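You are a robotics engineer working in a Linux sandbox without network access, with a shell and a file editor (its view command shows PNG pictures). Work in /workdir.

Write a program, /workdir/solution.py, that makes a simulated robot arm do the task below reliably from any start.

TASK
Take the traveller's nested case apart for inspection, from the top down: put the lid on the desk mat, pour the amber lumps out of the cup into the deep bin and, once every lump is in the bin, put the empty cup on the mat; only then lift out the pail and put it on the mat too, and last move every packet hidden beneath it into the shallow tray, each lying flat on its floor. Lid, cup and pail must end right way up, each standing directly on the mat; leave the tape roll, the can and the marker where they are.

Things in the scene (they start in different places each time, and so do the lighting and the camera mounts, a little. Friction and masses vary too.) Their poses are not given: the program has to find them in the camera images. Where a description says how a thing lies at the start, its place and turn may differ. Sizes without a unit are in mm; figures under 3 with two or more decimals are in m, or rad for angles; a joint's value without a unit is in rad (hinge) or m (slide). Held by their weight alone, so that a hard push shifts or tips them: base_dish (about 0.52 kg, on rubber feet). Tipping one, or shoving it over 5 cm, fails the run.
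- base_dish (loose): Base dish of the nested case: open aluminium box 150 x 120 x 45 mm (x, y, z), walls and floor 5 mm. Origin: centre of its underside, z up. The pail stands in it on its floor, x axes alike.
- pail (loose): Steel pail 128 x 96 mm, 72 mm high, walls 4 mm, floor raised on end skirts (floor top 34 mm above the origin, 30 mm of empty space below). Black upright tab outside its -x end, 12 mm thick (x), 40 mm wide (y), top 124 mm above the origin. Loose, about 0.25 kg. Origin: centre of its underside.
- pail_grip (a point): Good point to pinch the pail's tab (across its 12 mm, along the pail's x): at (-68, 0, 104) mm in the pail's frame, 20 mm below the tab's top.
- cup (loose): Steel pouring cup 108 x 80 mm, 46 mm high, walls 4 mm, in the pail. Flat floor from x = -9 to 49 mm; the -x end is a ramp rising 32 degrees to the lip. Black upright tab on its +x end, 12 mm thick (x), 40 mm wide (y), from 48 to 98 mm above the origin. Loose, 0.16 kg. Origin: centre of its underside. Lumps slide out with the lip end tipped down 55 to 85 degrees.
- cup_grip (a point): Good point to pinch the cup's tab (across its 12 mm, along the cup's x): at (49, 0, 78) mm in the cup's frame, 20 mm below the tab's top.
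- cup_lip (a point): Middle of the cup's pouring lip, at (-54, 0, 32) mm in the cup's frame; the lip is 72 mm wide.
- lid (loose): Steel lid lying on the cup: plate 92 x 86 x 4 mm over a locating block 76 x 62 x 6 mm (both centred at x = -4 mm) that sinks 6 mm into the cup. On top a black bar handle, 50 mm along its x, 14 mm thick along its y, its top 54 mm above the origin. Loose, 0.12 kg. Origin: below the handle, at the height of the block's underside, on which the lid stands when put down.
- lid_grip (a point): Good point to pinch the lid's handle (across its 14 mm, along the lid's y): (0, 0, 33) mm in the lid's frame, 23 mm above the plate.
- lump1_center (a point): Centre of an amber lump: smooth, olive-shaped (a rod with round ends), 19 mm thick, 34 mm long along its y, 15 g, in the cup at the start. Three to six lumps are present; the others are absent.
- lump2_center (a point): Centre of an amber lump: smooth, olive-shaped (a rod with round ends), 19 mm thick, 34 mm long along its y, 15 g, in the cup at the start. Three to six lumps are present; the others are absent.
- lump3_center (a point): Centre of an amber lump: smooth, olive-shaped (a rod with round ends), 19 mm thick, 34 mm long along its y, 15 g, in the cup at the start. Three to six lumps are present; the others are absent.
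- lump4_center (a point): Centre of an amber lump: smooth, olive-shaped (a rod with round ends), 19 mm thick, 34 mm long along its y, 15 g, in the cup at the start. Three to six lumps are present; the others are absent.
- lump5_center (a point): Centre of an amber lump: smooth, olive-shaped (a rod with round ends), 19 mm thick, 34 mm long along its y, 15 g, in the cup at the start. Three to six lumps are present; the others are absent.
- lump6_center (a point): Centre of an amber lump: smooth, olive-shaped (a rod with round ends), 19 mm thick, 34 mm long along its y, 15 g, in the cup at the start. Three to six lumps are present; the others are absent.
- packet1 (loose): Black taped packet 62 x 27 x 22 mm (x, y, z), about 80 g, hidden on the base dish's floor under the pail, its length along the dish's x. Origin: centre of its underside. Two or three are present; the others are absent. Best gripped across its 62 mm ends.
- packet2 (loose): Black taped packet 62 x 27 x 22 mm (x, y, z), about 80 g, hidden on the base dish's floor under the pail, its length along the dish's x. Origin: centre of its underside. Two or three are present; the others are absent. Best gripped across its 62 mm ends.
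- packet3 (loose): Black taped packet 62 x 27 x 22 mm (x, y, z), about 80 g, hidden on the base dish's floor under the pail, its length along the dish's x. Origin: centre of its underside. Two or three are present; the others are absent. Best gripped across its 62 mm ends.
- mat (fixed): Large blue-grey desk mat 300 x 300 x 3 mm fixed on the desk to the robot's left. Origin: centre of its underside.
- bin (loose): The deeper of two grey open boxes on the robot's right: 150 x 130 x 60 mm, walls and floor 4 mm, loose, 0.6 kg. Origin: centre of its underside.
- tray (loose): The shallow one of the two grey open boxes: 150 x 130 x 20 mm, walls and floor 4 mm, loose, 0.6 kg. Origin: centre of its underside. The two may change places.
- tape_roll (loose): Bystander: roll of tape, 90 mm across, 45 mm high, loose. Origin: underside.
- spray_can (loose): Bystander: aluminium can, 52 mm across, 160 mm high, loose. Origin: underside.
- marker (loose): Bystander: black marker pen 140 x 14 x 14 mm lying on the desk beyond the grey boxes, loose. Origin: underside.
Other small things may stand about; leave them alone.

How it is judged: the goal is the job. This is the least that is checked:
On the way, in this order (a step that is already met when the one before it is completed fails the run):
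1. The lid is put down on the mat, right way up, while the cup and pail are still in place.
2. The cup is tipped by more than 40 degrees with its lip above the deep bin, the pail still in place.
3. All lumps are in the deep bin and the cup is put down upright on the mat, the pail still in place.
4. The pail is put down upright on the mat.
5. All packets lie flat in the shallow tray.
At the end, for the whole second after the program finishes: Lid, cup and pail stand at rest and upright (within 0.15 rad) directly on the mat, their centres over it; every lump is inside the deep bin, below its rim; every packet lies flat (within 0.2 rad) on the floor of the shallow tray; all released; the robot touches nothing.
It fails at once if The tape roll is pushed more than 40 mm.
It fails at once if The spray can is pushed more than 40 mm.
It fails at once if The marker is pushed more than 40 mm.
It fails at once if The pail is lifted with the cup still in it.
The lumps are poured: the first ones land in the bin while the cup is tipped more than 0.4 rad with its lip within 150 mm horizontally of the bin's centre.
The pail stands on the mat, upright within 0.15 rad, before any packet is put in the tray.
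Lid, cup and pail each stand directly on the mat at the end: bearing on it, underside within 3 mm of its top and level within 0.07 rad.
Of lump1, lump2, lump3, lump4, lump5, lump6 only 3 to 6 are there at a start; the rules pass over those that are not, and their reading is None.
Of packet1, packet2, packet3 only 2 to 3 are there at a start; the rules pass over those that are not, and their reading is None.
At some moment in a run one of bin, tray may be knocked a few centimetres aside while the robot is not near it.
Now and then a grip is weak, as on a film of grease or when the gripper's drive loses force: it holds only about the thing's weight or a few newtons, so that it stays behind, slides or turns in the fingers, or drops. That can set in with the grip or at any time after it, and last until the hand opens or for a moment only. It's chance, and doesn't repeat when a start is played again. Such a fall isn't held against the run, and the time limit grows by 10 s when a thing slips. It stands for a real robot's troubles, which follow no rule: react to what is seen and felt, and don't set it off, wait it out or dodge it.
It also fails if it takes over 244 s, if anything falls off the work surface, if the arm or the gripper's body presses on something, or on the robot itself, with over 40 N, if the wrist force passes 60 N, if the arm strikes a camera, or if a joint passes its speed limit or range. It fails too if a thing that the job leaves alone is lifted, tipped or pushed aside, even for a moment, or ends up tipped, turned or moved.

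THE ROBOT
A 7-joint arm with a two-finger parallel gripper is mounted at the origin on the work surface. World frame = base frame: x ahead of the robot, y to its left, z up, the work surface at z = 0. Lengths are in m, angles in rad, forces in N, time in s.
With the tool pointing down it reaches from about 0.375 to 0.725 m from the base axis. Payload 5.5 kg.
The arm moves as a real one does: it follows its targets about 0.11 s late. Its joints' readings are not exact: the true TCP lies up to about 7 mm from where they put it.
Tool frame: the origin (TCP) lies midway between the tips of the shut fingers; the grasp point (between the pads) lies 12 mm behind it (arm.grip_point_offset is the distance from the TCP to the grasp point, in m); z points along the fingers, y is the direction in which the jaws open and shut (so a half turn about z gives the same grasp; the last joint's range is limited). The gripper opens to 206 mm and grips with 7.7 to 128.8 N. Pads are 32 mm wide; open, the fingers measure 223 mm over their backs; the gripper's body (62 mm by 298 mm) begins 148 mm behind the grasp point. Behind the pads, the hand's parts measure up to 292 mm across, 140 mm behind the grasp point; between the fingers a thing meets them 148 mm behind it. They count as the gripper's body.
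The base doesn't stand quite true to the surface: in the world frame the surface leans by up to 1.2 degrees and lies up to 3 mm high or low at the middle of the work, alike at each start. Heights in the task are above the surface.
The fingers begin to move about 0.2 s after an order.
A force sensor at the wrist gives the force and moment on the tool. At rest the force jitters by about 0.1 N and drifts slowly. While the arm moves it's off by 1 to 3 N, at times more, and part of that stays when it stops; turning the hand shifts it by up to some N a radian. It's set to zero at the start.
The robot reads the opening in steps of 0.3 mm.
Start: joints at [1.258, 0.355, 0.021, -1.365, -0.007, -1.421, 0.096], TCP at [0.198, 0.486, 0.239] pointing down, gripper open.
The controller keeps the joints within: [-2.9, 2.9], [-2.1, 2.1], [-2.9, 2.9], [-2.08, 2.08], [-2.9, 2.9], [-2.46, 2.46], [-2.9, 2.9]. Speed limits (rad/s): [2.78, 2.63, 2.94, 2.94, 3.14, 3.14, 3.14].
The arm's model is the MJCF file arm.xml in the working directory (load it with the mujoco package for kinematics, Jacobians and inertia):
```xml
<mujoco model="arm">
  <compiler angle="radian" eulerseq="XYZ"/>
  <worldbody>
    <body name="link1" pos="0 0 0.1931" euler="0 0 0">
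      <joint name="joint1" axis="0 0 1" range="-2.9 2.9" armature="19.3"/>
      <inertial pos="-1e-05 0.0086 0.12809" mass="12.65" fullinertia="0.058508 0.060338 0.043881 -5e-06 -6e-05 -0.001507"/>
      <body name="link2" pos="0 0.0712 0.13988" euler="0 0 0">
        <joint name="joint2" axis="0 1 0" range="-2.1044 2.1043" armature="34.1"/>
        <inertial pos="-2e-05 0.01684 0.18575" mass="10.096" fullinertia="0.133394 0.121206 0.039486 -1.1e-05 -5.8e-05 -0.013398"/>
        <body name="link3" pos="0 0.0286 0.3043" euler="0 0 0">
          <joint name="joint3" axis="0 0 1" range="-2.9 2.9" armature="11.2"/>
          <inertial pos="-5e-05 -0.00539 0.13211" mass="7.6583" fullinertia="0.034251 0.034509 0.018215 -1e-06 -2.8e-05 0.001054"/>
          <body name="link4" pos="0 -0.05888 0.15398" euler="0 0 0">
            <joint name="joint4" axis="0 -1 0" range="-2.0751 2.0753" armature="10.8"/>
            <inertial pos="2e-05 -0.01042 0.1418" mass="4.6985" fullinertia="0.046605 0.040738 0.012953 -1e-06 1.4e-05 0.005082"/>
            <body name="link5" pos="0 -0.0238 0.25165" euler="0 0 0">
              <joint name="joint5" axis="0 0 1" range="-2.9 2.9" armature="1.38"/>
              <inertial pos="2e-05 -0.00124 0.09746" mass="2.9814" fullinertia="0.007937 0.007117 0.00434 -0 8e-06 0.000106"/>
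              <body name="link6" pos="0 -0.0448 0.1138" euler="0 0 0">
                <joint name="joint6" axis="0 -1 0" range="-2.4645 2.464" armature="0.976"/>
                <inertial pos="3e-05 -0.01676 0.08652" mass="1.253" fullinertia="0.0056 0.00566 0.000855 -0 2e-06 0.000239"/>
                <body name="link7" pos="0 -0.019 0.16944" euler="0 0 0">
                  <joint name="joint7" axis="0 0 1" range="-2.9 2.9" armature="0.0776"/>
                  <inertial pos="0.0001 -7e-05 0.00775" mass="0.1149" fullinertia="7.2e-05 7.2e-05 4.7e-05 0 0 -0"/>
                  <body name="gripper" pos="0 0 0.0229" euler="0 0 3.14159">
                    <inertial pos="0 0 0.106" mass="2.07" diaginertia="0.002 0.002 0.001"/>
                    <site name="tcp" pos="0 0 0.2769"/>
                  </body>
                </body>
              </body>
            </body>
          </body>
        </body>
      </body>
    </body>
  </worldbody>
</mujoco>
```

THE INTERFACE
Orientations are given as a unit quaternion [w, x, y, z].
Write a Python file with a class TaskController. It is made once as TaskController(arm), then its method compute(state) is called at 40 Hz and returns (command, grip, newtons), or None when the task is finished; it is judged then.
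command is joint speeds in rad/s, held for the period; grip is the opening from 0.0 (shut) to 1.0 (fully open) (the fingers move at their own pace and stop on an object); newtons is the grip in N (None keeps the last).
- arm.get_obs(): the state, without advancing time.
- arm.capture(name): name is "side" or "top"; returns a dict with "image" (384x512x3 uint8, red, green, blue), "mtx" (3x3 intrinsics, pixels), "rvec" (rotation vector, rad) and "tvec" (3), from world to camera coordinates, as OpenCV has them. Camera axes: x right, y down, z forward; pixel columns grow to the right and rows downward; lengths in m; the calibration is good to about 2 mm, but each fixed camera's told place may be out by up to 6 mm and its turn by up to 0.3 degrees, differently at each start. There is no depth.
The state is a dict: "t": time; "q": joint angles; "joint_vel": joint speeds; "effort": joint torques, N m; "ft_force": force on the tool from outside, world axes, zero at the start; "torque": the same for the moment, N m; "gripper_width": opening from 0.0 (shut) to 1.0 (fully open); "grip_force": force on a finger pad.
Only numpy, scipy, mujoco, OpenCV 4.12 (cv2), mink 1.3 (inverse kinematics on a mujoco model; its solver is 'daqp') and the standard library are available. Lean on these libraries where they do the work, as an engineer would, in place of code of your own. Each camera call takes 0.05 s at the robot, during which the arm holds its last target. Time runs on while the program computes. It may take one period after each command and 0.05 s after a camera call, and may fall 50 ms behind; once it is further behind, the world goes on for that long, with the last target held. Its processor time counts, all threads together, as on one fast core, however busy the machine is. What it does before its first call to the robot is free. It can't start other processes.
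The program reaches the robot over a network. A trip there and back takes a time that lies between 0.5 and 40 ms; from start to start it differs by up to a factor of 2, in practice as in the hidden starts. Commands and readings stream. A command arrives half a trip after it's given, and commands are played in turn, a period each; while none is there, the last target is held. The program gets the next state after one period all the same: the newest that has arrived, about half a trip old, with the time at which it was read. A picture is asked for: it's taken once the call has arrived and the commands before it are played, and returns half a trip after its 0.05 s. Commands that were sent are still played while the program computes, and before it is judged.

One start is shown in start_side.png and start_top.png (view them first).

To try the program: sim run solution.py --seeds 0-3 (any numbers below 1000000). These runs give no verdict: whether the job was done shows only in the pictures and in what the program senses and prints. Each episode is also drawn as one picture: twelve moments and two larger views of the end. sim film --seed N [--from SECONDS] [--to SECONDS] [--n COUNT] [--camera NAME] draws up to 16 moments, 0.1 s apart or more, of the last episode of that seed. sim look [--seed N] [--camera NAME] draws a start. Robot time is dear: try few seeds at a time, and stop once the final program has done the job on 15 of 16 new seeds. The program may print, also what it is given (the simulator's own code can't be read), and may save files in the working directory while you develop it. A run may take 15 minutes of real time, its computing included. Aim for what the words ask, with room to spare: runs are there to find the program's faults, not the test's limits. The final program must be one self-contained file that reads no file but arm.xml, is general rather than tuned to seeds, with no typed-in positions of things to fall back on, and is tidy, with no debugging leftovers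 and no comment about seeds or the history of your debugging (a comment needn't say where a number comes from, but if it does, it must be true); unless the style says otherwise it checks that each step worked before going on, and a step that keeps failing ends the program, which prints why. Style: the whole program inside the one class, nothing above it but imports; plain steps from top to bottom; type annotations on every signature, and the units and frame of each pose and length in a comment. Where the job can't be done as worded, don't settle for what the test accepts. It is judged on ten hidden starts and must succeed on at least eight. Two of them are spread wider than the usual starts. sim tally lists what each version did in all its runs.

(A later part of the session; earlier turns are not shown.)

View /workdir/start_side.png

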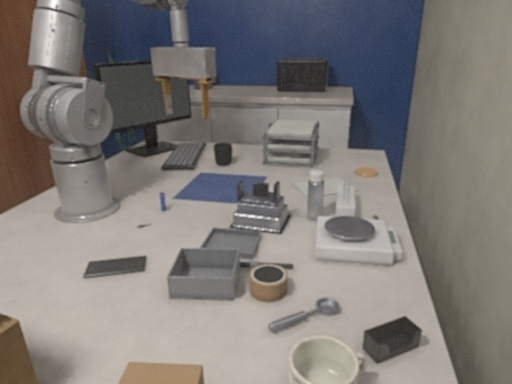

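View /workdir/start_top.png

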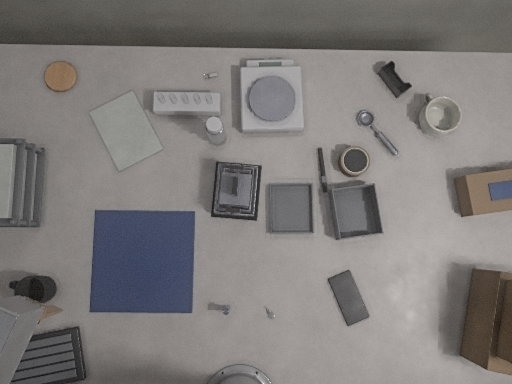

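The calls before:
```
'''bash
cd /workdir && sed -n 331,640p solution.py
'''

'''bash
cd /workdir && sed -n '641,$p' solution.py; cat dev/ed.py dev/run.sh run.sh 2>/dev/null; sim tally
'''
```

```text

    def carry(self, goal: np.ndarray) -> Steps:
        """Bring the held thing over a goal pose, no higher than the things on the way require."""
        poses = self.line(self.held_pose(self.hand), goal, 25)
        heights = np.maximum(self.safe_heights(poses), goal[2])
        if heights.max() > poses[0, 2] + 0.005:
            yield from self.move(self.raised(self.hand, self.hand[2] + heights.max() - poses[0, 2]), speed=0.12)
        passed = min(np.flatnonzero(heights > heights[-1] + 0.001).max(initial=0) + 3, len(poses) - 1)
        yield from self.move(self.hand_for(self.raised(poses[passed], heights.max()), self.grasp),
                             self.hand_for(self.raised(goal, heights[-1]), self.grasp), speed=(0.28, 0.2))

    def safe_heights(self, poses: np.ndarray) -> np.ndarray:
        """For each pose of the held thing, the world z (m) at which it clears everything beneath."""
        centre, length, width, _ = self.BODY[self.held]
        margin = 0.014 if self.held in self.NEST else 0.03  # the fingers stand out beside the small things
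        rim = self.grid(centre + np.linspace(-length, length, 5), np.linspace(-width, width, 5), [0])
        points = self.to_world(poses, rim).reshape(-1, 3)
        tops = np.full(len(poses), self.desk + 0.045)  # the tape roll's top, wherever it is
        for name, pose in self.poses.items():
            over = self.gap(name, pose, points).reshape(len(poses), -1).min(1) < margin
            tops[over] = np.maximum(tops[over], pose[2] + self.BODY[name][3])
        return tops + 0.018

    def gap(self, name: str, pose: np.ndarray, points: np.ndarray) -> np.ndarray:
        """Level distance (m) from world points (N, 3) to a thing's bounding box; negative inside."""
        centre, length, width, _ = self.BODY[name]
        return (np.abs(self.to_local(pose, points)[:, :2] - [centre, 0]) - [length, width]).max(1)

    def set_down(self, goal: np.ndarray, doubt: float) -> Steps:
        """Lower the held thing until it is felt to stand, within `doubt` m of the goal's height; let go."""
        name, hand = self.held, self.hand_for(goal, self.grasp)
        while self.force > 15:  # so light that the thing slides in the fingers before the wrist is overloaded
            self.force -= 1
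            yield from self.wait(1 / self.RATE)
        yield from self.wait(0.15)
        yield from self.move(self.raised(hand, hand[2] + doubt + 0.003), self.raised(hand, hand[2] - doubt),
                             speed=(0.06, self.CREEP), guard=4.5)
        if name in self.NEST:
            self.poses[name] = self.raised(self.held_pose(self.measured_hand()), goal[2])
        self.opening, self.held = self.grasp.width + 0.016, None
        yield from self.wait(0.55)
        top = max(goal[2] + self.BODY[name][3], self.rim_near(goal), self.hand[2])
        yield from self.move(self.raised(self.hand, top + 0.015), speed=0.1)

    # ------------------------------------------------------------------ pouring

    def pour(self) -> Steps:
        """Take the cup to the bin, tip it slowly, and bring it level again."""
        grasps = [self.changed(self.GRASP['cup'], yaw=k * np.pi) for k in range(-4, 5)]
        heading, grasp = self.plan_pour(self.poses['cup'], [
            grasp for grasp in grasps if abs(self.wrist_turn(self.hand_for(self.poses['cup'], grasp))) < 2.6])
        yield from self.pick('cup', self.poses['cup'], grasp)
        yield from self.lift(self.held_pose(self.pour_path(heading, grasp)[0]))
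        yield from self.carry(self.held_pose(self.pour_path(heading, grasp)[0]) + [0, 0, 0.02, 0])
        if self.update_box('bin', self.follow('bin', [self.view('top'), self.view('side')])):
            heading = self.plan_pour(self.held_pose(self.hand), [grasp])[0]
            yield from self.carry(self.held_pose(self.pour_path(heading, grasp)[0]) + [0, 0, 0.02, 0])
        self.has_slid()
        if self.state['grip_force'] < 0.5 * self.force:
            yield from self.put_back('the grip on the cup is too weak to pour')
        path = self.pour_path(heading, self.grasp)
        yield from self.move(*path, speed=0.12, turn_rate=0.5)
        yield from self.wait(0.7)
        yield from self.move(*path[-2::-1], speed=0.2, turn_rate=1.0)
        self.has_slid()

    def pour_path(self, heading: float, grasp: SimpleNamespace) -> list:
        """Hand poses that tip the cup, at yaw `heading` (rad), about the lower edge of its lip end over the bin."""
        frame = np.array([*self.poses['bin'][:3], heading])
        side = -np.cos(grasp.yaw)  # +1 if the tool's y axis points to the lip
        path = []
        # The tip (rad), and where that edge is: back from the bin's centre, and above its underside (m).
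        for tip, back, up in ((0, -0.1, 0.1), (0.25, -0.005, 0.085), (0.48, 0.048, 0.073), (0.7, 0.048, 0.072),
                              (0.9, 0.048, 0.072), (1.05, 0.048, 0.072), (1.19, 0.048, 0.072)):
            tcp = Rotation.from_euler('y', -tip).apply(np.add(grasp.tcp, [0.054, 0, 0])) + [back, 0, up]
            path.append(np.array([*self.to_world(frame, tcp)[0], heading + grasp.yaw, side * tip, 0]))
        return path

    def plan_pour(self, cup: np.ndarray, grasps: list) -> tuple:
        """For the cup at a pose: the yaw for pouring (rad), and the grasp, that leave the leaning hand most room."""
        options = []
        parts = np.vstack([self.grid([-0.035, 0.035], np.linspace(-0.15, 0.15, 7), [-0.15, -0.2, -0.26]),
                           self.grid([-0.06, 0.06], [-0.06, 0.06], [-0.35, -0.47])])  # body and wrist (m, tool frame)
        for grasp, turn in itertools.product(grasps, np.arange(-4.0, 4.01, 0.125)):
            path = self.pour_path(cup[3] + turn, grasp)
            if abs(self.wrist_turn(path[0])) > 2.6:
                continue
            base = self.grid([-0.04, 0, 0.04], np.cos(grasp.yaw) * np.linspace(-0.103, 0.006, 4), [grasp.tcp[2]])
            points = np.vstack([hand[:3] + np.vstack([parts, base]) @ self.rotation(hand).T for hand in path])
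            reach = np.hypot(points[:, 0], points[:, 1])
            room = min(reach.min() - 0.22, 0.92 - reach[points[:, 2] < 0.2].max(),
                       *(self.clearance(name, points) for name in self.poses if name not in ('cup', 'bin')))
            if room > 0.008:
                options.append((0.003 * abs(turn) - min(room, 0.04), cup[3] + turn, grasp, path))
        for _, heading, grasp, path in sorted(options, key=lambda option: option[0]):
            joints = self.solve([self.hand, self.overhead(self.hand_for(cup, grasp))] + path, coarse=True)[1]
            if joints is not None and self.comfortable(joints[-4:]):
                return heading, grasp
        raise self.Failure('there is no room to tip the cup over the bin')

    def clearance(self, name: str, points: np.ndarray) -> float:
        """The least distance (m, along an axis of the thing) from world points (N, 3) to a thing's solids."""
        local, solids = self.to_local(self.poses[name], points)[:, None], self.shapes[name][1]
        return np.maximum(solids[:, 0] - local, local - solids[:, 1]).max(2).min()

    def comfortable(self, joints: np.ndarray) -> bool:
        """Whether joint vectors (N, 7; rad) stay well off the limits, the stretched elbow and the straight wrist."""
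        return bool((np.abs(joints) < self.model.jnt_range[:, 1] - 0.12).all()
                    and np.abs(joints[:, [3, 5]]).min() > 0.35)

    # ------------------------------------------------------------------ choosing places

    def mat_spot(self, name: str) -> np.ndarray:
        """A pose on the mat for a thing, leaving the most room to it and to those that follow."""
        order = ['lid', 'cup', 'pail']
        first, *later = [self.mat_choices(other, order[:order.index(name)]) for other in order[order.index(name):]]
        picks = np.ix_(*[range(len(plan.room)) for plan in later])  # every combination of the later things' choices
        room, cost = np.float32(0.03), np.float32(1)
        for plan, pick in zip(later, picks):
            room, cost = np.minimum(room, plan.room[pick]), cost + plan.cost[pick]
        if len(later) == 2:
            room = np.minimum(room, self.spacing(*later))
        spacings = [self.spacing(first, plan) for plan in later]
        best, spot = 0, None
        for k in np.argsort(first.cost):
            if min(first.room[k], 0.03) / (1 + first.cost[k]) > best:
                left = np.minimum(room, first.room[k])
                for spacing, pick in zip(spacings, picks):
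                    left = np.minimum(left, spacing[k][pick])
                score = np.max(left / (cost + first.cost[k]), initial=0)
                if score > best:
                    best, spot = score, first.poses[k].astype(float)
        if spot is None:
            raise self.Failure(f'there is no room on the mat for the {name}')
        return spot

    @staticmethod
    def spacing(one: SimpleNamespace, other: SimpleNamespace) -> np.ndarray:
        """The gap (m) between two things' footprints for every pair of their choices on the mat."""
        return (np.abs(one.centre[:, None] - other.centre) - one.half[:, None] - other.half).max(2)

    def mat_choices(self, name: str, standing: list) -> SimpleNamespace:
        """Reachable poses for a thing on the mat, with their room (m), footprints (m, mat frame) and a cost."""
        mat, (centre, length, width, _) = self.mat.pose, self.BODY[name]
        grasp = self.grasp if name == self.held else self.GRASP[name]
        now = (self.held_pose(self.hand) if name == self.held else self.poses[name])[3] - mat[3]
        yaws = np.pi / 2 * (round(now / (np.pi / 2)) + np.arange(-1, 2))
        places = self.grid(*[np.arange(-0.105, 0.106, 0.014)] * 2, [0], yaws)  # mat frame
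        poses = np.column_stack([self.to_world(mat, places[:, :3]), mat[3] + places[:, 3]])
        hands = np.array([self.hand_for(pose, grasp) for pose in poses])
        reach = np.hypot(hands[:, 0], hands[:, 1])
        room = self.mat_room(name, poses, standing + ['dish', 'can'])
        usable = (room > 0) & (reach > 0.4) & (reach < 0.775 - 0.3 * self.BODY[name][3])
        if name == self.held:
            usable &= np.abs(self.wrist_turn(hands.T)) < 2.7
        # Best are jaws along the mat's x axis, clear of the things beside it, and a short way for the heavy pail.
        cost = 0.4 * np.abs(np.sin(places[:, 3] + grasp.yaw)) + 2 * (places[:, 1] + 0.1) * (name == 'pail')
        half = np.where(np.abs(np.cos(places[:, 3:])) > 0.5, [length, width], [width, length])
        values = {'poses': poses, 'room': room, 'cost': cost, 'half': half,
                  'centre': self.to_world(places, [centre, 0, 0])[:, 0, :2]}
        return SimpleNamespace(**{key: value[usable].astype(np.float32) for key, value in values.items()})

    def mat_room(self, name: str, poses: np.ndarray, others: list) -> np.ndarray:
        """For each pose, the room (m) around a thing's footprint; it ends 6 mm beyond the edge of the bare mat."""
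        centre, length, width, _ = self.BODY[name]
        points = self.to_world(poses, self.grid(centre + np.linspace(-length, length, 7),
                                                np.linspace(-width, width, 5), [0]))
        cells = ((points[..., 1::-1] - self.mat.corner[::-1]) / self.mat.cell).astype(np.float32)
        room = cv2.remap(self.mat.room, cells, None, cv2.INTER_LINEAR, borderMode=cv2.BORDER_REPLICATE) + 0.006
        for other in others:
            room = np.minimum(room, self.gap(other, self.poses[other], points.reshape(-1, 3)).reshape(room.shape))
        return room.min(1)

    def on_mat(self, name: str) -> bool:
        """Whether a thing, as last seen, stands on the mat."""
        pose = self.poses[name]
        return pose[2] < self.desk + 0.018 and self.mat_room(name, pose[None], [])[0] > -0.005

    def fingers(self, grasp: SimpleNamespace) -> np.ndarray:
        """Points (m, thing's frame) that cover the ground swept by the fingers between open and gripping."""
        reach = np.linspace(grasp.width / 2, grasp.opening / 2 + 0.01, 7)
        points = self.grid(np.append(reach, -reach), np.linspace(-0.016, 0.016, 9), [0])
        return self.to_world(np.array([*grasp.tcp, grasp.yaw]), points)

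    def best_grasp(self, name: str, waiting: list, others: list) -> tuple:
        """The pose of the packet or lump, and the grasp on it, that leave the most room around the fingers."""
        options = []
        for pose in waiting:
            obstacles = list(self.poses.items()) + [(name, other) for other in waiting + others if other is not pose]
            for kind in [kind for kind in self.GRASP if kind.startswith(name)]:
                plain = self.GRASP[kind]
                for offset in np.arange(-0.008, 0.0081, 0.0005):  # m, along the pads
                    tcp = self.to_world(np.array([*plain.tcp, plain.yaw]), [0, offset, 0])[0]
                    grasp = self.changed(plain, tcp=tcp)
                    points = self.to_world(pose, self.fingers(grasp))
                    room = 0.006
                    for other, place in obstacles:
                        gaps = self.gap(other, place, points)
                        room = min(room, (np.maximum(gaps, -gaps - self.WALL[other]) if other in self.WALL
                                          else gaps).min())
                    options.append((room - 0.1 * abs(offset) - 0.005 * (kind != name), pose, grasp))
        return max(options, key=lambda option: option[0])[1:]

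    def tray_spot(self, packet: np.ndarray, grasp: SimpleNamespace, placed: list) -> np.ndarray:
        """A pose on the tray's floor with room for a packet and the fingers; in crosswise rows if possible."""
        tray = self.poses['tray']
        places = self.grid(np.arange(-0.048, 0.0481, 0.003), np.arange(-0.039, 0.0391, 0.003), [0.004],
                           (packet[3] - tray[3]) // np.pi * np.pi + np.pi / 2 * np.arange(2))  # tray frame
        footprint = np.vstack([self.grid(np.linspace(-0.031, 0.031, 5), [-0.0135, 0, 0.0135], [0]),
                               self.fingers(self.changed(grasp, opening=grasp.width + 0.014))[::2]])
        points = self.to_world(places, footprint).reshape(-1, 3)
        room = np.min([-self.gap('tray', np.zeros(4), points) - self.WALL['tray']]
                      + [self.gap('packet', other, points) for other in placed], 0).reshape(len(places), -1).min(1)
        if room.max() < 0:
            raise self.Failure('there is no room in the tray')
        untidy = np.abs(places[:, 0] + 0.042) + np.abs(places[:, 1]) + 0.1 * np.abs(np.cos(places[:, 3]))
        return self.absolute('tray', places[np.argmax(np.minimum(room, 0.009) - 0.05 * untidy)])

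    # ------------------------------------------------------------------ moving

    @staticmethod
    def rotation(hand: np.ndarray) -> np.ndarray:
        """The tool's axes in the world frame (3, 3) for a hand pose."""
        down = Rotation.from_euler('ZY', [hand[3] - np.pi / 2, np.pi])
        return (down * Rotation.from_euler('XY', hand[4:6])).as_matrix()

    def tool(self, joints: np.ndarray) -> tuple:
        """The TCP (m, world) and the tool's axes for joint angles (rad)."""
        self.kinematics.update(joints)
        data = self.kinematics.data
        return data.site_xpos[0].copy(), data.site_xmat[0].reshape(3, 3).copy()

    def measured_hand(self) -> np.ndarray:
        """The hand pose according to the joints' readings."""
        tcp, axes = self.tool(self.state['q'])
        yaw = self.hand[3] + self.wrap(np.arctan2(axes[1, 1], axes[0, 1]) - self.hand[3])
        return np.array([*tcp, yaw, -np.arcsin(axes[2, 1]), np.arctan2(axes[2, 0], -axes[2, 2])])

    def arm_spheres(self, joints: np.ndarray) -> np.ndarray:
        """Spheres [x, y, z, radius] (m, world) that cover the arm at the given joint angles (rad)."""
        tcp, axes = self.tool(joints)
        links = self.kinematics.data.xpos[2:]
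        chains = [(a, b, r) for a, b, r in zip(links, links[1:], (0.11, 0.1, 0.085, 0.07, 0.055, 0.045))]
        half = self.state['gripper_width'] * self.STROKE / 2 + 0.005
        for a, b, r in (((0, -0.13, -0.18), (0, 0.13, -0.18), 0.05), ((0, -0.13, -0.24), (0, 0.13, -0.24), 0.05),
                        ((0, half, -0.01), (0, half, -0.14), 0.02), ((0, -half, -0.01), (0, -half, -0.14), 0.02)):
            chains.append((tcp + axes @ a, tcp + axes @ b, r))
        return np.vstack([np.linspace([*a, r], [*b, r], 7) for a, b, r in chains])

    @staticmethod
    def line(start: np.ndarray, goal: np.ndarray, count: int) -> np.ndarray:
        """Poses on the straight way between two, pushed outwards where that would pass close to the base."""
        poses = np.linspace(start, goal, count)
        reach = np.hypot(poses[:, 0], poses[:, 1])
        least = np.linspace(min(reach[0], 0.42), min(reach[-1], 0.42), count)
        poses[:, :2] *= np.maximum(least / reach, 1)[:, None]
        return poses

    def solve(self, waypoints: list, coarse: bool = False) -> tuple:
        """Closely spaced hand poses through the waypoints, their joint angles (None if out of reach), their legs."""
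        hands, legs, joints = [waypoints[0]], [0], [self.joints]
        for leg, (a, b) in enumerate(zip(waypoints, waypoints[1:])):
            steps = max(np.linalg.norm(b[:3] - a[:3]) / 0.015, np.abs(b[3:] - a[3:]).max() / 0.06)
            some = self.line(a, b, int(steps / (4 if coarse else 1)) + 2)[1:]
            hands += list(some)
            legs += [leg] * len(some)
        self.kinematics.update(self.joints)
        for hand in hands[1:]:
            turn = mink.SO3.from_matrix(self.rotation(hand))
            self.tcp_task.set_target(mink.SE3.from_rotation_and_translation(turn, hand[:3]))
            self.elbow_task.set_target(joints[-1] * [1, 1, 0.9, 1, 1, 1, 1])
            for _ in range(3):
                step = mink.solve_ik(self.kinematics, [self.tcp_task, self.elbow_task], 1.0, 'daqp',
                                     damping=1e-5, limits=self.limits)
                self.kinematics.integrate_inplace(step, 1.0)
            error = self.tcp_task.compute_error(self.kinematics)
            if np.linalg.norm(error[:3]) > 0.003 or np.linalg.norm(error[3:]) > 0.13:
                return np.array(hands), None, legs
            joints.append(self.kinematics.q.copy())
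        return np.array(hands), np.array(joints), legs

    def move(self, *waypoints: np.ndarray, speed: Any = 0.4, turn_rate: float = 1.4, guard: float = np.inf) -> Steps:
        """Move through hand poses at `speed` (m/s, one or one per leg) and at most `turn_rate` (rad/s).

        Stops early, and returns True, when the upward force on the tool grows by `guard` N.
        """
        hands, joints, legs = self.solve([self.hand, *waypoints])
        if joints is None:
            raise self.Failure(f'cannot reach {waypoints[-1].round(3)}')
        change = np.abs(np.diff(hands, axis=0))
        spans = np.max([np.linalg.norm(change[:, :3], axis=1) / np.broadcast_to(speed, len(waypoints))[legs[1:]],
                        change[:, 3:].max(1) / turn_rate, np.abs(np.diff(joints, axis=0)).max(1) / 1.6], axis=0)
        times = np.append(0, np.cumsum(spans + 1e-6))
        window = np.hanning(20)[1:-1]
        ticks = np.arange(-len(window) + 2, times[-1] * self.RATE + len(window)) / self.RATE
        track = np.column_stack([np.convolve(np.interp(ticks, times, column), window / window.sum(), 'valid')
                                 for column in np.hstack([joints, hands]).T])
        rest = self.state['ft_force'][2]
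        for row in np.vstack([track, [track[-1]] * 5]):
            if self.state['ft_force'][2] - rest > guard:
                self.hand = self.raised(self.hand, self.measured_hand()[2] + 0.002)
                yield self.solve([self.hand, self.hand])[1][-1]
                return True
            self.hand = row[7:]
            yield row[:7]
            self.check_grip()
        return False

    def wait(self, seconds: float) -> Steps:
        """Hold still."""
```

```text
        for _ in range(round(seconds * self.RATE)):
            yield self.joints
            self.check_grip()

    def check_grip(self) -> None:
        """Raise a mishap if the fingers have closed on nothing."""
        if self.held and self.state['gripper_width'] * self.STROKE < self.grasp.width - 0.008:
            raise self.Mishap(f'the {self.held} slipped out')

    def overhead(self, hand: np.ndarray) -> np.ndarray:
        """A hand pose raised clear of everything or, far out, as high as the arm reaches."""
        ceiling = np.sqrt(max(0.81 ** 2 - hand[0] ** 2 - hand[1] ** 2, 0)) - 0.136  # m, with the elbow almost straight
        return self.raised(hand, max(hand[2], min(self.CLEAR, ceiling)))

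    def travel(self, goal: np.ndarray) -> Steps:
        """Take the hand to a pose, over the top of everything."""
        yield from self.move(self.overhead(self.hand), self.overhead(goal), goal, speed=(0.25, 0.45, 0.2))
        yield from self.wait(0.2)

    def look(self, *poses: np.ndarray, radius: float = 0.1) -> Steps:
        """Park the arm where it hides the least within `radius` m of some poses; returns both views."""
        points = np.vstack([self.to_world(pose, self.grid(*[np.linspace(-radius, radius, 5)] * 2, [0.03]))
                            for pose in poses])
        eye, options = self.first_views[0].eye, []
        folded = np.array([0, -0.04, 0, -1.83, 0, -1.35, 0])  # rad, joints for a TCP about 0.36 m from the base axis
        for bearing in np.arange(-1.0, 1.21, 0.1):
            arm = SimpleNamespace(eye=eye, arm=self.arm_spheres(folded + [bearing + 0.13, 0, 0, 0, 0, 0, 0]))
            way = abs(bearing - np.arctan2(self.hand[1], self.hand[0]))
            options.append((self.behind_arm(arm, points).mean() + 0.01 * way, bearing))
        bearing = min(options)[1]
        yield from self.travel(np.array([0.36 * np.cos(bearing), 0.36 * np.sin(bearing), 0.24,
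                                         bearing - np.pi / 2, 0, 0]))
        return [self.view('top'), self.view('side')]

    # ------------------------------------------------------------------ shapes
    # A shape is (edges, solids) in the thing's own frame, m. An edge sample is a row
    # [point, tangent, sign]: sign 1 is darker on its left, 0 on either side, and -1 on the
    # thing's side where it is part of the silhouette. A solid is a box [low corner, high corner].

    @staticmethod
    def outline(corners: Any, signed: bool = False, closed: bool = True, pitch: float = 0.008) -> np.ndarray:
        """Edge samples, `pitch` m apart, along a polygon whose corners are in mm."""
        corners = np.array(corners) / 1000
        rows = []
        for a, b in list(zip(corners, np.roll(corners, -1, 0)))[:None if closed else -1]:
            length = np.linalg.norm(b - a)
            count = round(length / pitch)
            rows += [[*(a + (b - a) * (k + 0.5) / count), *(b - a) / length, signed] for k in range(count)]
        return np.array(rows).reshape(-1, 7)

    def rectangle(self, size: tuple, z: float, x: float = 0, signed: bool = False,
                  pitch: float = 0.008) -> np.ndarray:
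        """Edge samples of a level rectangle centred at (x, 0, z); size, x and z in mm, pitch in m."""
        corners = [(x + i * size[0] / 2, j * size[1] / 2, z) for i, j in self.CORNERS]
        return self.outline(corners, signed, pitch=pitch)

    def block(self, size: tuple, bottom: float, top: float, x: float = 0) -> tuple:
        """Shape of a block of footprint `size`, centred at x; all in mm."""
        a, b = size[0] / 2, size[1] / 2
        edges = [self.rectangle(size, z, x) for z in (bottom, top)]
        edges += [self.outline([(x + i * a, j * b, bottom), (x + i * a, j * b, top)], closed=False)
                  for i, j in self.CORNERS]
        return np.vstack(edges), np.array([[(x - a, -b, bottom), (x + a, b, top)]]) / 1000

    def open_box(self, size: tuple, top: float, wall: float, floor: float) -> tuple:
        """Shape of an open box with the top of its floor at `floor`; all in mm."""
        a, b = size[0] / 2, size[1] / 2
        inner = self.rectangle((size[0] - 2 * wall, size[1] - 2 * wall), floor)
        solids = [[(-a, -b, 0), (a, b, floor)], [(-a, -b, 0), (wall - a, b, top)], [(a - wall, -b, 0), (a, b, top)],
                  [(-a, -b, 0), (a, wall - b, top)], [(-a, b - wall, 0), (a, b, top)]]
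        return np.vstack([self.block(size, 0, top)[0], inner]), np.array(solids) / 1000

    @staticmethod
    def darkened(shape: tuple) -> tuple:
        """The same shape, marked as darker than its background."""
        return shape[0] - [0, 0, 0, 0, 0, 0, 1], shape[1]

    @staticmethod
    def join(shapes: list, heights: Any = None) -> tuple:
        """One shape made of several, each raised by its height (m)."""
        lifts = np.zeros(len(shapes)) if heights is None else heights
        return (np.vstack([edges + [0, 0, z, 0, 0, 0, 0] for (edges, _), z in zip(shapes, lifts)]),
                np.vstack([solids + [0, 0, z] for (_, solids), z in zip(shapes, lifts)]))

    def build_shapes(self) -> dict:
        """The shapes of all things that are looked for (sizes in mm)."""
        rubber = self.rectangle((170, 140), 1, signed=True, pitch=0.004), np.zeros((0, 2, 3))
        shapes = {
            'dish': self.join([rubber, self.open_box((150, 120), 45, 5, 5)]),
            'pail': self.join([self.open_box((128, 96), 72, 4, 34), self.block((12, 40), 72, 124, -68)]),
            'cup': self.join([self.open_box((108, 80), 46, 4, 4), self.block((12, 40), 48, 98, 49)]),
            'lid': self.join([self.block((92, 86), 6, 10, -4), self.block((50, 14), 10, 54)]),
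            'can': self.block((52, 52), 0, 160),
            'bin': self.darkened(self.open_box((150, 130), 60, 4, 4)),
            'tray': self.darkened(self.open_box((150, 130), 20, 4, 4)),
        }
        shapes['case'] = self.join([shapes[name] for name in self.NEST], list(self.NEST.values()))
        return shapes

    # ------------------------------------------------------------------ seeing

    @staticmethod
    def to_world(poses: np.ndarray, points: Any) -> np.ndarray:
        """World points (..., N, 3) of `points` (N, 3; m, thing's frame) for poses (..., 4)."""
        x, y, z, yaw = (poses[..., k, None] for k in range(4))
        u, v, w = np.asarray(points, poses.dtype).reshape(-1, 3).T
        cos, sin = np.cos(yaw), np.sin(yaw)
        return np.stack([x + cos * u - sin * v, y + sin * u + cos * v, z + w], -1)

    def to_local(self, pose: np.ndarray, points: Any) -> np.ndarray:
        """Points (N, 3; m, world) in the frame of a thing."""
        return self.to_world(np.array([0, 0, 0, -pose[3]]), np.asarray(points) - pose[:3])

    def absolute(self, box: str, pose: np.ndarray) -> np.ndarray:
        """The world pose of a pose given in a box's frame."""
        return np.array([*self.to_world(self.poses[box], pose[:3])[0], self.poses[box][3] + pose[3]])

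    def relative(self, box: str, pose: np.ndarray) -> np.ndarray:
        """A world pose in a box's frame."""
        return np.array([*self.to_local(self.poses[box], pose[:3])[0], pose[3] - self.poses[box][3]])

    @staticmethod
    def grid(*axes: Any) -> np.ndarray:
        """Every combination of the axes' values, one per row."""
        return np.stack(np.meshgrid(*axes, indexing='ij'), -1).reshape(-1, len(axes))

    def view(self, camera: str, earlier: Optional[SimpleNamespace] = None) -> SimpleNamespace:
        """Take a picture, or reuse an earlier one, and attach the camera's corrected projection to it."""
        shot = earlier.shot if earlier else self.arm.capture(camera)
        turn = cv2.Rodrigues(np.asarray(shot['rvec'], float))[0]
        shift = np.ravel(shot['tvec']) + turn @ self.camera_shift[camera]
        image = shot['image'].astype(np.float32)
        return SimpleNamespace(
            name=camera, shot=shot, image=image, turn=turn, eye=-turn.T @ shift, slopes={},
            matrix=(shot['mtx'] @ np.column_stack([turn, shift])).astype(np.float32),
            grey=np.log(image.mean(2) + 15), arm=earlier.arm if earlier else self.arm_spheres(self.state['q']),
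            warmth=(image[..., 0] - image[..., 2]) / (image[..., 0] + image[..., 2] + 20))

    @staticmethod
    def project(view: SimpleNamespace, points: np.ndarray) -> np.ndarray:
        """Pixels (..., 2) of world points (..., 3; m)."""
        rays = points.reshape(-1, 3).astype(np.float32) @ view.matrix[:, :3].T + view.matrix[:, 3]
        return (rays[:, :2] / rays[:, 2:]).reshape(*points.shape[:-1], 2)

    def sample(self, view: SimpleNamespace, layer: np.ndarray, points: np.ndarray) -> np.ndarray:
        """Values of an image layer at world points (M, N, 3; m)."""
        pixels = self.project(view, points)
        return np.concatenate([cv2.remap(layer, pixels[k:k + 30000], None, cv2.INTER_LINEAR)
                               for k in range(0, len(pixels), 30000)])

    @staticmethod
    def behind_arm(view: SimpleNamespace, points: np.ndarray) -> np.ndarray:
        """Which world points (N, 3; m) the arm hides in this view."""
        rays, centres = points - view.eye, view.arm[:, :3] - view.eye
        depth = np.linalg.norm(rays, axis=1, keepdims=True)
        along = (rays / depth) @ centres.T
        return (((centres ** 2).sum(1) - along ** 2 < view.arm[:, 3] ** 2) & (along < depth)).any(1)

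    @staticmethod
    def crossings(points: np.ndarray, eye: np.ndarray, solids: np.ndarray) -> np.ndarray:
        """How far towards the eye (0 to 1) the line from each point last leaves a solid; -inf if it meets none."""
        rays = (eye - points)[:, None]
        low, high = (solids[:, 0] + 2e-4 - points[:, None]) / rays, (solids[:, 1] - 2e-4 - points[:, None]) / rays
        enter, leave = np.minimum(low, high).max(2), np.maximum(low, high).min(2)
        return np.where(leave > enter, leave, -np.inf).max(1, initial=-np.inf)

    def visible(self, view: SimpleNamespace, shape: tuple, pose: np.ndarray) -> np.ndarray:
        """The edge samples of a posed shape that nothing hides, signed where they bound a dark silhouette."""
        edges, solids = shape
        eye = self.to_local(pose, view.eye)[0]
        hidden = self.behind_arm(view, self.to_world(pose, edges[:, :3]))
        edges = edges[~hidden & (self.crossings(edges[:, :3], eye, solids) <= 0)]
        aside = np.cross(eye - edges[:, :3], edges[:, 3:6])
        aside *= 0.001 / np.linalg.norm(aside, axis=1, keepdims=True)
        left, right = (np.isfinite(self.crossings(edges[:, :3] + k * aside, eye, solids)) for k in (1, -1))
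        dark = edges[:, 6] < 0
        edges[dark & right & ~left, 3:6] *= -1
        edges[dark, 6] = (left != right)[dark]
        return edges

    def edge_match(self, view: SimpleNamespace, edges: np.ndarray, poses: np.ndarray, blur: float,
                   layer: str = 'grey') -> np.ndarray:
        """For each pose, the summed support (-1 to 1 a sample) that the picture gives the edges."""
        if (layer, blur) not in view.slopes:
            smooth = cv2.GaussianBlur(getattr(view, layer), (0, 0), blur)
            view.slopes[layer, blur] = np.dstack(np.gradient(smooth)[::-1]) * (blur + 0.5) / self.CONTRAST[layer]
        support = np.zeros(len(poses))
        for k in range(0, len(poses) if len(edges) else 0, 4000):
            some = poses[k:k + 4000].astype(np.float32)
            points = self.to_world(some, edges[:, :3])
            step = self.project(view, self.to_world(some, edges[:, :3] + 0.004 * edges[:, 3:6]))
            step -= self.project(view, points)
            slope = self.sample(view, view.slopes[layer, blur], points)
            length = np.hypot(step[..., 0], step[..., 1]) + 0.05
            across = (slope[..., 1] * step[..., 0] - slope[..., 0] * step[..., 1]) / length
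            along = (slope[..., 0] * step[..., 0] + slope[..., 1] * step[..., 1]) / length
            across = np.where(edges[:, 6] > 0, across, np.abs(across)) - np.abs(along)
            support[k:k + 4000] = (across / (1 + np.abs(across))).sum(1)
        return support

    def refine(self, views: list, shape: tuple, pose: np.ndarray, free: tuple = (1, 1, 0, 1)) -> tuple:
        """Climb to the best nearby pose of a shape, varying the `free` coordinates; gives (pose, score)."""
        moves = self.grid(*[(-1, 0, 1) if f else (0,) for f in free]) * [1, 1, 1, 12]
        parts = [(view, self.visible(view, shape, pose)) for view in views]
        count, height = max(sum(len(edges) for _, edges in parts), 40), pose[2]
        for step, blur in ((0.004, 1.4), (0.0015, 0.7), (0.0005, 0.7)):
            for k in range(5):
                poses = pose + step * (np.vstack([moves, 2 * moves]) if k == 0 else moves)
                scores = sum(self.edge_match(view, edges, poses, blur) for view, edges in parts) / count
                scores -= 600 * (poses[:, 2] - height) ** 2  # the height is known to a few mm beforehand
                pose = poses[scores.argmax()]
                if scores.argmax() == len(moves) // 2:
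                    break
        return pose, scores.max()

    @staticmethod
    def peaks(poses: np.ndarray, scores: np.ndarray, count: int, apart: float = 0.02) -> list:
        """The best poses, no two within `apart` m and 0.3 rad of each other."""
        found = []
        while len(found) < count and len(poses):
            found.append(poses[scores.argmax()])
            keep = np.abs((poses - found[-1]) / [apart, apart, apart, 0.3]).max(1) > 1
            poses, scores = poses[keep], scores[keep]
        return found

    def desk_poses(self, yaws: Any, step: float, left: float, right: float) -> np.ndarray:
        """Poses `step` m apart on the desk in front of the robot, between two world y values (m)."""
        poses = self.grid(np.arange(0.2, 0.9, step), np.arange(right, left, step), [self.desk], yaws)
        reach = np.hypot(poses[:, 0], poses[:, 1])
        return poses[(reach > 0.35) & (reach < 0.88)]

    def calibrate_view(self, view: SimpleNamespace, hand: np.ndarray) -> float:
        """Shift a camera so that it sees the shut, brass-coloured fingers where the joints put them."""
        if view.name == 'top':  # the fingers' upper flanks, then the front edge of the body; mm, tool frame
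            lines = [[(14, -12, -80), (14, -8.5, 0), (14, 8.5, 0), (14, 12, -80)], [(28, 45, -160), (28, -45, -160)]]
        else:  # the fingers' outline from behind the nearer one, then their tips once more
            lines = [[(13, -13, -100), (13, -8.5, 0), (13, 8.5, 0), (-13, 8.5, 0), (-13, 13, -100)],
                     [(13, 8.5, 0), (-13, 8.5, 0)]]
        edges = np.vstack([self.outline(np.array(line) @ self.rotation(hand).T, True, False, 0.003) for line in lines])
        shifts = self.grid(*[np.arange(-0.022, 0.0221, 0.0005)] * 2) @ view.turn[:2]
        poses = np.column_stack([hand[:3] + shifts, np.zeros(len(shifts))])
        scores = self.edge_match(view, edges, poses, 0.8, 'warmth')
< truncated lines 243-269 >
...ir: pair[0][1] + pair[1][1])

    def find_can(self, views: list) -> tuple:
        """Pose and score of the can, from its round cap seen from above and its flanks seen from the side."""
        poses = self.desk_poses([0.0], 0.004, 0.5, -0.5)
        turns = np.linspace(0, -2 * np.pi, 16, endpoint=False)
        cap = self.outline([(22 * np.cos(a), 22 * np.sin(a), 160) for a in turns])
        flanks = np.vstack([self.outline([(x, 0, 10), (x, 0, 130)], closed=False) for x in (-26, 26)])
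        scores = (self.edge_match(views[0], cap, poses, 0.7) / len(cap)
                  + self.edge_match(views[1], flanks, poses, 0.7) / len(flanks))
        return poses[scores.argmax()], scores.max()

    def find_mat(self, view: SimpleNamespace) -> SimpleNamespace:
        """The mat's pose, and a map (cells of 3 mm in world x and y) of the distance to its bare part's edge."""
        corner, cell = np.array([0.1, -0.1]), 0.003
        points = self.grid(corner[0] + cell * np.arange(270), corner[1] + cell * np.arange(270), [self.desk])
        warmth = self.sample(view, cv2.GaussianBlur(view.warmth, (0, 0), 0.8), points.reshape(270, 270, 3))
        blue = (warmth < np.median(warmth) - 0.1).astype(np.uint8)
        blue = cv2.morphologyEx(blue, cv2.MORPH_OPEN, np.ones((3, 3), np.uint8))
        outlines = cv2.findContours(blue, cv2.RETR_EXTERNAL, cv2.CHAIN_APPROX_SIMPLE)[0]
        outline = max(outlines, key=cv2.contourArea, default=None)
        if outline is None or cv2.contourArea(outline) * cell ** 2 < 0.05:
            raise self.Failure('cannot find the mat')
        bare = cv2.drawContours(np.zeros_like(blue), [outline], 0, 1, cv2.FILLED)
        bare = cv2.morphologyEx(bare, cv2.MORPH_CLOSE, np.ones((15, 15), np.uint8))
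        room = cv2.distanceTransform(bare, cv2.DIST_L2, 5) - cv2.distanceTransform(1 - bare, cv2.DIST_L2, 5)
        centre, _, degrees = cv2.minAreaRect(outline)
        pose = np.array([*(corner + cell * np.array(centre[::-1])), self.desk + 0.003,
                         self.wrap(-np.radians(degrees), np.pi / 2)])
        return SimpleNamespace(pose=pose, room=room * cell, corner=corner, cell=cell)

    def follow(self, name: str, views: list) -> Optional[np.ndarray]:
        """The new pose of the bin or the tray if it has been knocked aside or is in plain view from above."""
        old, other = self.poses[name], self.poses['tray' if name == 'bin' else 'bin']
        fits = [self.refine(views, self.shapes[name], old)]
        around = old + self.grid(*[np.arange(-0.096, 0.097, 0.008)] * 2, [0], np.arange(-0.5, 0.51, 0.1))
        around = around[np.linalg.norm((around - other)[:, :2], axis=1) > 0.1]
        fits += [(pose, score - 0.05) for pose, score in self.box_fits(views, name, around, 4)]
        new, score = max(fits, key=lambda fit: fit[1])
        in_view = self.behind_arm(views[0], self.to_world(old, self.shapes[name][0][:, :3])).mean() < 0.3
        return new if score > 0.22 and (in_view or np.linalg.norm((new - old)[:2]) > 0.015) else None

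    def track_boxes(self, views: list) -> None:
        """Bring the poses of the bin and the tray up to date."""
        for name in ('bin', 'tray'):
            self.update_box(name, self.follow(name, views))

    def update_box(self, name: str, pose: Optional[np.ndarray]) -> bool:
        """Take a box's new pose, if there is one; returns whether it has been knocked aside."""
        moved = 0 if pose is None else np.linalg.norm((pose - self.poses[name])[:2])
        if pose is not None:
            self.poses[name] = pose
        if moved > 0.015:
            self.say(f'the {name} has been knocked {1000 * moved:.0f} mm aside')
        return moved > 0.015

    def tab_colours(self, view: SimpleNamespace, name: str, poses: np.ndarray) -> np.ndarray:
        """Log colours (poses, points, 3) where the black tab or handle of a thing at each pose would show."""
        points = self.grid([-0.012, 0, 0.012], [0], [0.012, 0.02, 0.028])  # m from the TCP: along the pads, and up
        grasp = self.GRASP[name]
        points = self.to_world(np.array([*grasp.tcp, grasp.yaw + np.pi / 2]), points)
        return np.log(self.sample(view, view.image, self.to_world(poses, points)) + 15)

    def nest_change(self, name: str, side: SimpleNamespace) -> float:
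        """How much (log colour) the place of a thing's tab in the case has changed since the start."""
        home = self.case + [0, 0, self.NEST[name], 0]
        now = self.tab_colours(side, name, home + self.grid(*[np.arange(-0.008, 0.0081, 0.002)] * 2, [0], [0]))
        return np.abs(now - self.tab_colours(self.first_views[1], name, home[None])).mean(1).max(1).min()

    def locate(self, name: str) -> Steps:
        """Find the lid, cup or pail again: where it was let go, in the case, or upright on the desk."""
        last, home = self.poses.pop(name), self.case + [0, 0, self.NEST[name], 0]
        standing = last[2] < self.desk + 0.015
        views = yield from self.look(last, radius=0.08 if standing else 0.22)
        self.track_boxes(views)
        change = self.nest_change(name, views[1])
        if np.linalg.norm((last - home)[:2]) < 0.015 and change < 0.3:
            pose, score = self.refine(views, self.shapes[name], home, (1, 1, 1, 1))
            self.poses[name] = pose if name == 'lid' and score > 0.3 else home
            return
        pose, score = self.refine(views, self.shapes[name], self.raised(last, self.desk), (1, 1, 1, 1))
        if standing and score > 0.18 and np.linalg.norm((pose - last)[:2]) < 0.015:
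            self.poses[name] = last
            return
        pose = self.find_upright(name, views, last)
        if pose is None and change > 0.15:
            raise self.Failure(f'the {name} is not to be seen standing upright')
        self.poses[name] = home if pose is None else pose

    def find_upright(self, name: str, views: list, near: np.ndarray) -> Optional[np.ndarray]:
        """The pose of a lid, cup or pail that has come to stand on the desk near a pose, if it has."""
        centre, length, width, _ = self.BODY[name]
        start = self.raised(near, self.desk)
        poses = start + self.grid(*[np.arange(-0.176, 0.177, 0.008)] * 2, [0], np.arange(-np.pi, np.pi, 0.13))
        footprint = self.grid(centre + np.linspace(-length, length, 3), np.linspace(-width, width, 3), [0])
        for other, place in self.poses.items():
            gaps = self.gap(other, place, self.to_world(poses, footprint).reshape(-1, 3)).reshape(len(poses), -1)
            poses = poses[(gaps.min(1) > -0.006) | ((gaps.max(1) < 0) & (other in ('bin', 'tray')))]
        edges = self.visible(views[0], self.shapes[name], start)[::3]
        scores = (self.edge_match(views[0], edges, poses, 1.4)
                  - 0.5 * self.edge_match(self.first_views[0], edges, poses, 1.4).clip(0))
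        best, found = 0.28, None
        for pose in [peak + [0, 0, 0, turn] for peak in self.peaks(poses, scores, 6) for turn in (0, np.pi)]:
            pose, score = self.refine(views, self.shapes[name], pose, (1, 1, 1, 1))
            before = self.refine(self.first_views, self.shapes[name], pose, (0, 0, 0, 0))[1]
            darkness = [np.median(views[0].grey) - self.tab_colours(view, name, pose[None]).max(2).mean()
                        for view in views]
            score += 0.08 * np.minimum(darkness, 0.6).sum() - 0.5 * max(before, 0)
            if score > best:
                best, found = score, np.array([*pose[:3], self.wrap(pose[3])])
        return found

    def floor_under(self, place: np.ndarray) -> float:
        """World z (m) of what a small thing rests on at a place [x, y] (m, world)."""
        for name, floor in (('pail', 0.034), *self.WALL.items()):
            if self.gap(name, self.poses[name], np.array([[*place[:2], 0]]))[0] < 0:
                return self.poses[name][2] + floor
        return self.desk

    def loose_lumps(self, views: list) -> list:
        """Poses (x along their length) of the amber patches outside the bin that were not there at the start."""
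        self.update_box('bin', self.follow('bin', views))
        points = self.grid(np.arange(0.2, 0.86, 0.003), np.arange(-0.7, 0.62, 0.003), [self.desk + 0.012])
        amber = []
        for view, share in ((views[0], 1.0), (self.first_views[0], 0.5)):
            red, green, _ = cv2.split(cv2.GaussianBlur(view.image, (0, 0), 0.8))
            redness = (red - green) / (red + green + 20)
            layer = np.minimum((redness - np.median(redness)) / 0.06, (view.warmth - np.median(view.warmth)) / 0.1)
            amber.append((self.sample(view, layer, points.reshape(220, -1, 3)) > share).astype(np.uint8))
        new = amber[0] & (1 - cv2.dilate(amber[1], np.ones((5, 5), np.uint8)))
        count, labels = cv2.connectedComponents(cv2.morphologyEx(new, cv2.MORPH_OPEN, np.ones((3, 3), np.uint8)))
        lumps = []
        for patch in (points[labels.ravel() == k] for k in range(1, count)):
            centre = patch.mean(0)
            if (len(patch) >= 20 and self.behind_arm(views[0], patch).mean() < 0.5
                    and self.gap('bin', self.poses['bin'], centre[None])[0] > 0):
                along = np.linalg.eigh(np.cov(patch[:, :2].T))[1][:, 1]
                lumps.append(np.array([*centre[:2], self.floor_under(centre),
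                                       self.wrap(np.arctan2(along[1], along[0]), np.pi)]))
        return lumps

    def sort_packets(self, total: int, earlier: list) -> Steps:
        """Look for `total` packets; returns those still to move (world) and those flat in the tray (its frame)."""
        views = yield from self.look(self.poses['dish'], self.poses['tray'])
        self.track_boxes(views)
        self.poses['dish'] = self.refine(views, self.shapes['dish'], self.poses['dish'])[0]
        packets = self.find_packets(views[0], [self.poses['dish'], self.poses['tray']], 0.06)
        if len(packets) < total:
            along = list(np.linspace(self.poses['dish'], self.poses['tray'], 3))
            packets = self.find_packets(views[0], along, 0.18)
        waiting, placed = [], []
        outline = self.grid(np.linspace(-0.029, 0.029, 7), [-0.011, 0, 0.011], [0])  # m, packet frame
        for packet in packets:
            local = self.relative('tray', packet)
            points = self.to_world(local, outline)
            beyond = self.gap('tray', np.zeros(4), points)
            if any(np.linalg.norm((local - other)[:2]) > 0.008 and self.gap('packet', other, points).min() < -0.003
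                   for other in earlier):
                waiting.append(packet + [0, 0, 0.016, 0])  # on top of another one
            elif beyond.max() < -0.001:
                placed.append(local)
            else:
                waiting.append(packet + [0, 0, 0.008 * (beyond.min() < 0), 0])  # higher if it leans on the rim
        return waiting, placed

    def find_packets(self, view: SimpleNamespace, centres: list, span: float) -> list:
        """Poses of the packets that lie within about `span` m of any of some poses."""
        around = self.grid(*[np.arange(-span, span, 0.004)] * 2, [0.005], np.arange(-np.pi, np.pi, np.pi / 12))
        poses = np.vstack([centre + around for centre in centres])
        scores = self.packet_match(view, poses, [-0.026, -0.014, -0.002, 0.013, 0.026], [-0.009, 0, 0.009])
        moves = self.grid(*[np.arange(-2, 3)] * 2, [0], 20 * np.arange(-2, 3))
        found = []
        for pose in self.peaks(poses[scores > 0.75], scores[scores > 0.75], 30, 0.012):
            pose = self.raised(pose, self.floor_under(pose))
            for step in (0.002, 0.001, 0.0004):
                near = pose + step * moves
                fine = self.packet_match(view, near, np.linspace(-0.03, 0.03, 25), np.linspace(-0.0125, 0.0125, 9))
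                pose = near[fine.argmax()]
            found.append((fine.max(), np.array([*pose[:3], self.wrap(pose[3], np.pi)])))
        packets = []
        for score, pose in sorted(found, key=lambda fit: -fit[0]):
            taken = [('packet', other) for other in packets] + [(n, self.poses[n]) for n in ('lid', 'cup', 'pail')]
            if score > 0.8 and all(self.gap(name, other, pose[None, :3])[0] > 0.006 for name, other in taken):
                packets.append(pose)
        return packets

    def packet_match(self, view: SimpleNamespace, poses: np.ndarray, xs: Any, ys: Any) -> np.ndarray:
        """Correlation of the picture with a packet's top, black with a white band, on a grid (m, packet frame)."""
        points = self.grid(xs, ys, [0.022])
        pattern = np.clip((0.009 - np.abs(points[:, 0] - 0.0135)) / 0.004, 0, 1)
        greys = self.sample(view, view.grey, self.to_world(poses.astype(np.float32), points))
        spread = np.sqrt(greys.var(1) + 0.1 ** 2)  # the constant keeps faint patterns from scoring
        return greys @ (pattern - pattern.mean()) / (len(pattern) * pattern.std() * spread)
s=open('/workdir/solution.py').read()
def rep(a,b):
    global s
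    assert s.count(a)==1,(s.count(a),a);s=s.replace(a,b)
def between(a,b,new):
    global s
    i=s.index(a);j=s.index(b,i+1) if b else len(s);s=s[:i]+new+s[j:]
def done(): open('/workdir/solution.py','w').write(s)
#!/bin/bash
cd /workdir; cat solution.py dev/wrap.py $2 > devrun.py; sim run devrun.py --seeds $1 > /tmp/o.txt; grep -v "ID 1" /tmp/o.txt
python - <<'P'
import re,os
for s,n in re.findall(r'seed (\d+): (?:(?!seed).)*?ID ([\d.]+)',open('/tmp/o.txt').read(),re.S):
    if os.path.exists(f'data/r_{n}.pkl'): os.rename(f'data/r_{n}.pkl',f'data/run{s}.pkl')
P
version 1, probe.py: 24 runs, on seeds 0-23; peak wrist force 0 N, highest fall 0 mm, largest shift of a thing to be left alone 0 mm
version 2, explore.py: 1 runs, on seeds 0; peak wrist force 61 N, highest fall 0 mm, largest shift of a thing to be left alone 0 mm
version 3, explore.py: 1 runs, on seeds 0; peak wrist force 66 N, highest fall 0 mm, largest shift of a thing to be left alone 0 mm
version 4, explore.py: 1 runs, on seeds 0; peak wrist force 28 N, highest fall 4 mm, largest shift of a thing to be left alone 0 mm
version 5, probe.py: 24 runs, on seeds 0-23; peak wrist force 4 N, highest fall 0 mm, largest shift of a thing to be left alone 0 mm
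version 6, devrun.py: 2 runs, on seeds 0-1; peak wrist force 22 N, highest fall 72 mm, largest shift of a thing to be left alone 0 mm
version 7, devrun.py: 4 runs, on seeds 2-5; peak wrist force 22 N, highest fall 71 mm, largest shift of a thing to be left alone 0 mm
version 8, devrun.py: 8 runs, on seeds 100-107; peak wrist force 19 N, highest fall 69 mm, largest shift of a thing to be left alone 16 mm
version 9, devrun.py: 4 runs, on seeds 101,103,108-109; peak wrist force 65 N, highest fall 109 mm, largest shift of a thing to be left alone 0 mm
version 10, devrun.py: 4 runs, on seeds 110-113; peak wrist force 68 N, highest fall 111 mm, largest shift of a thing to be left alone 23 mm
The program as it stands hasn't run.
```

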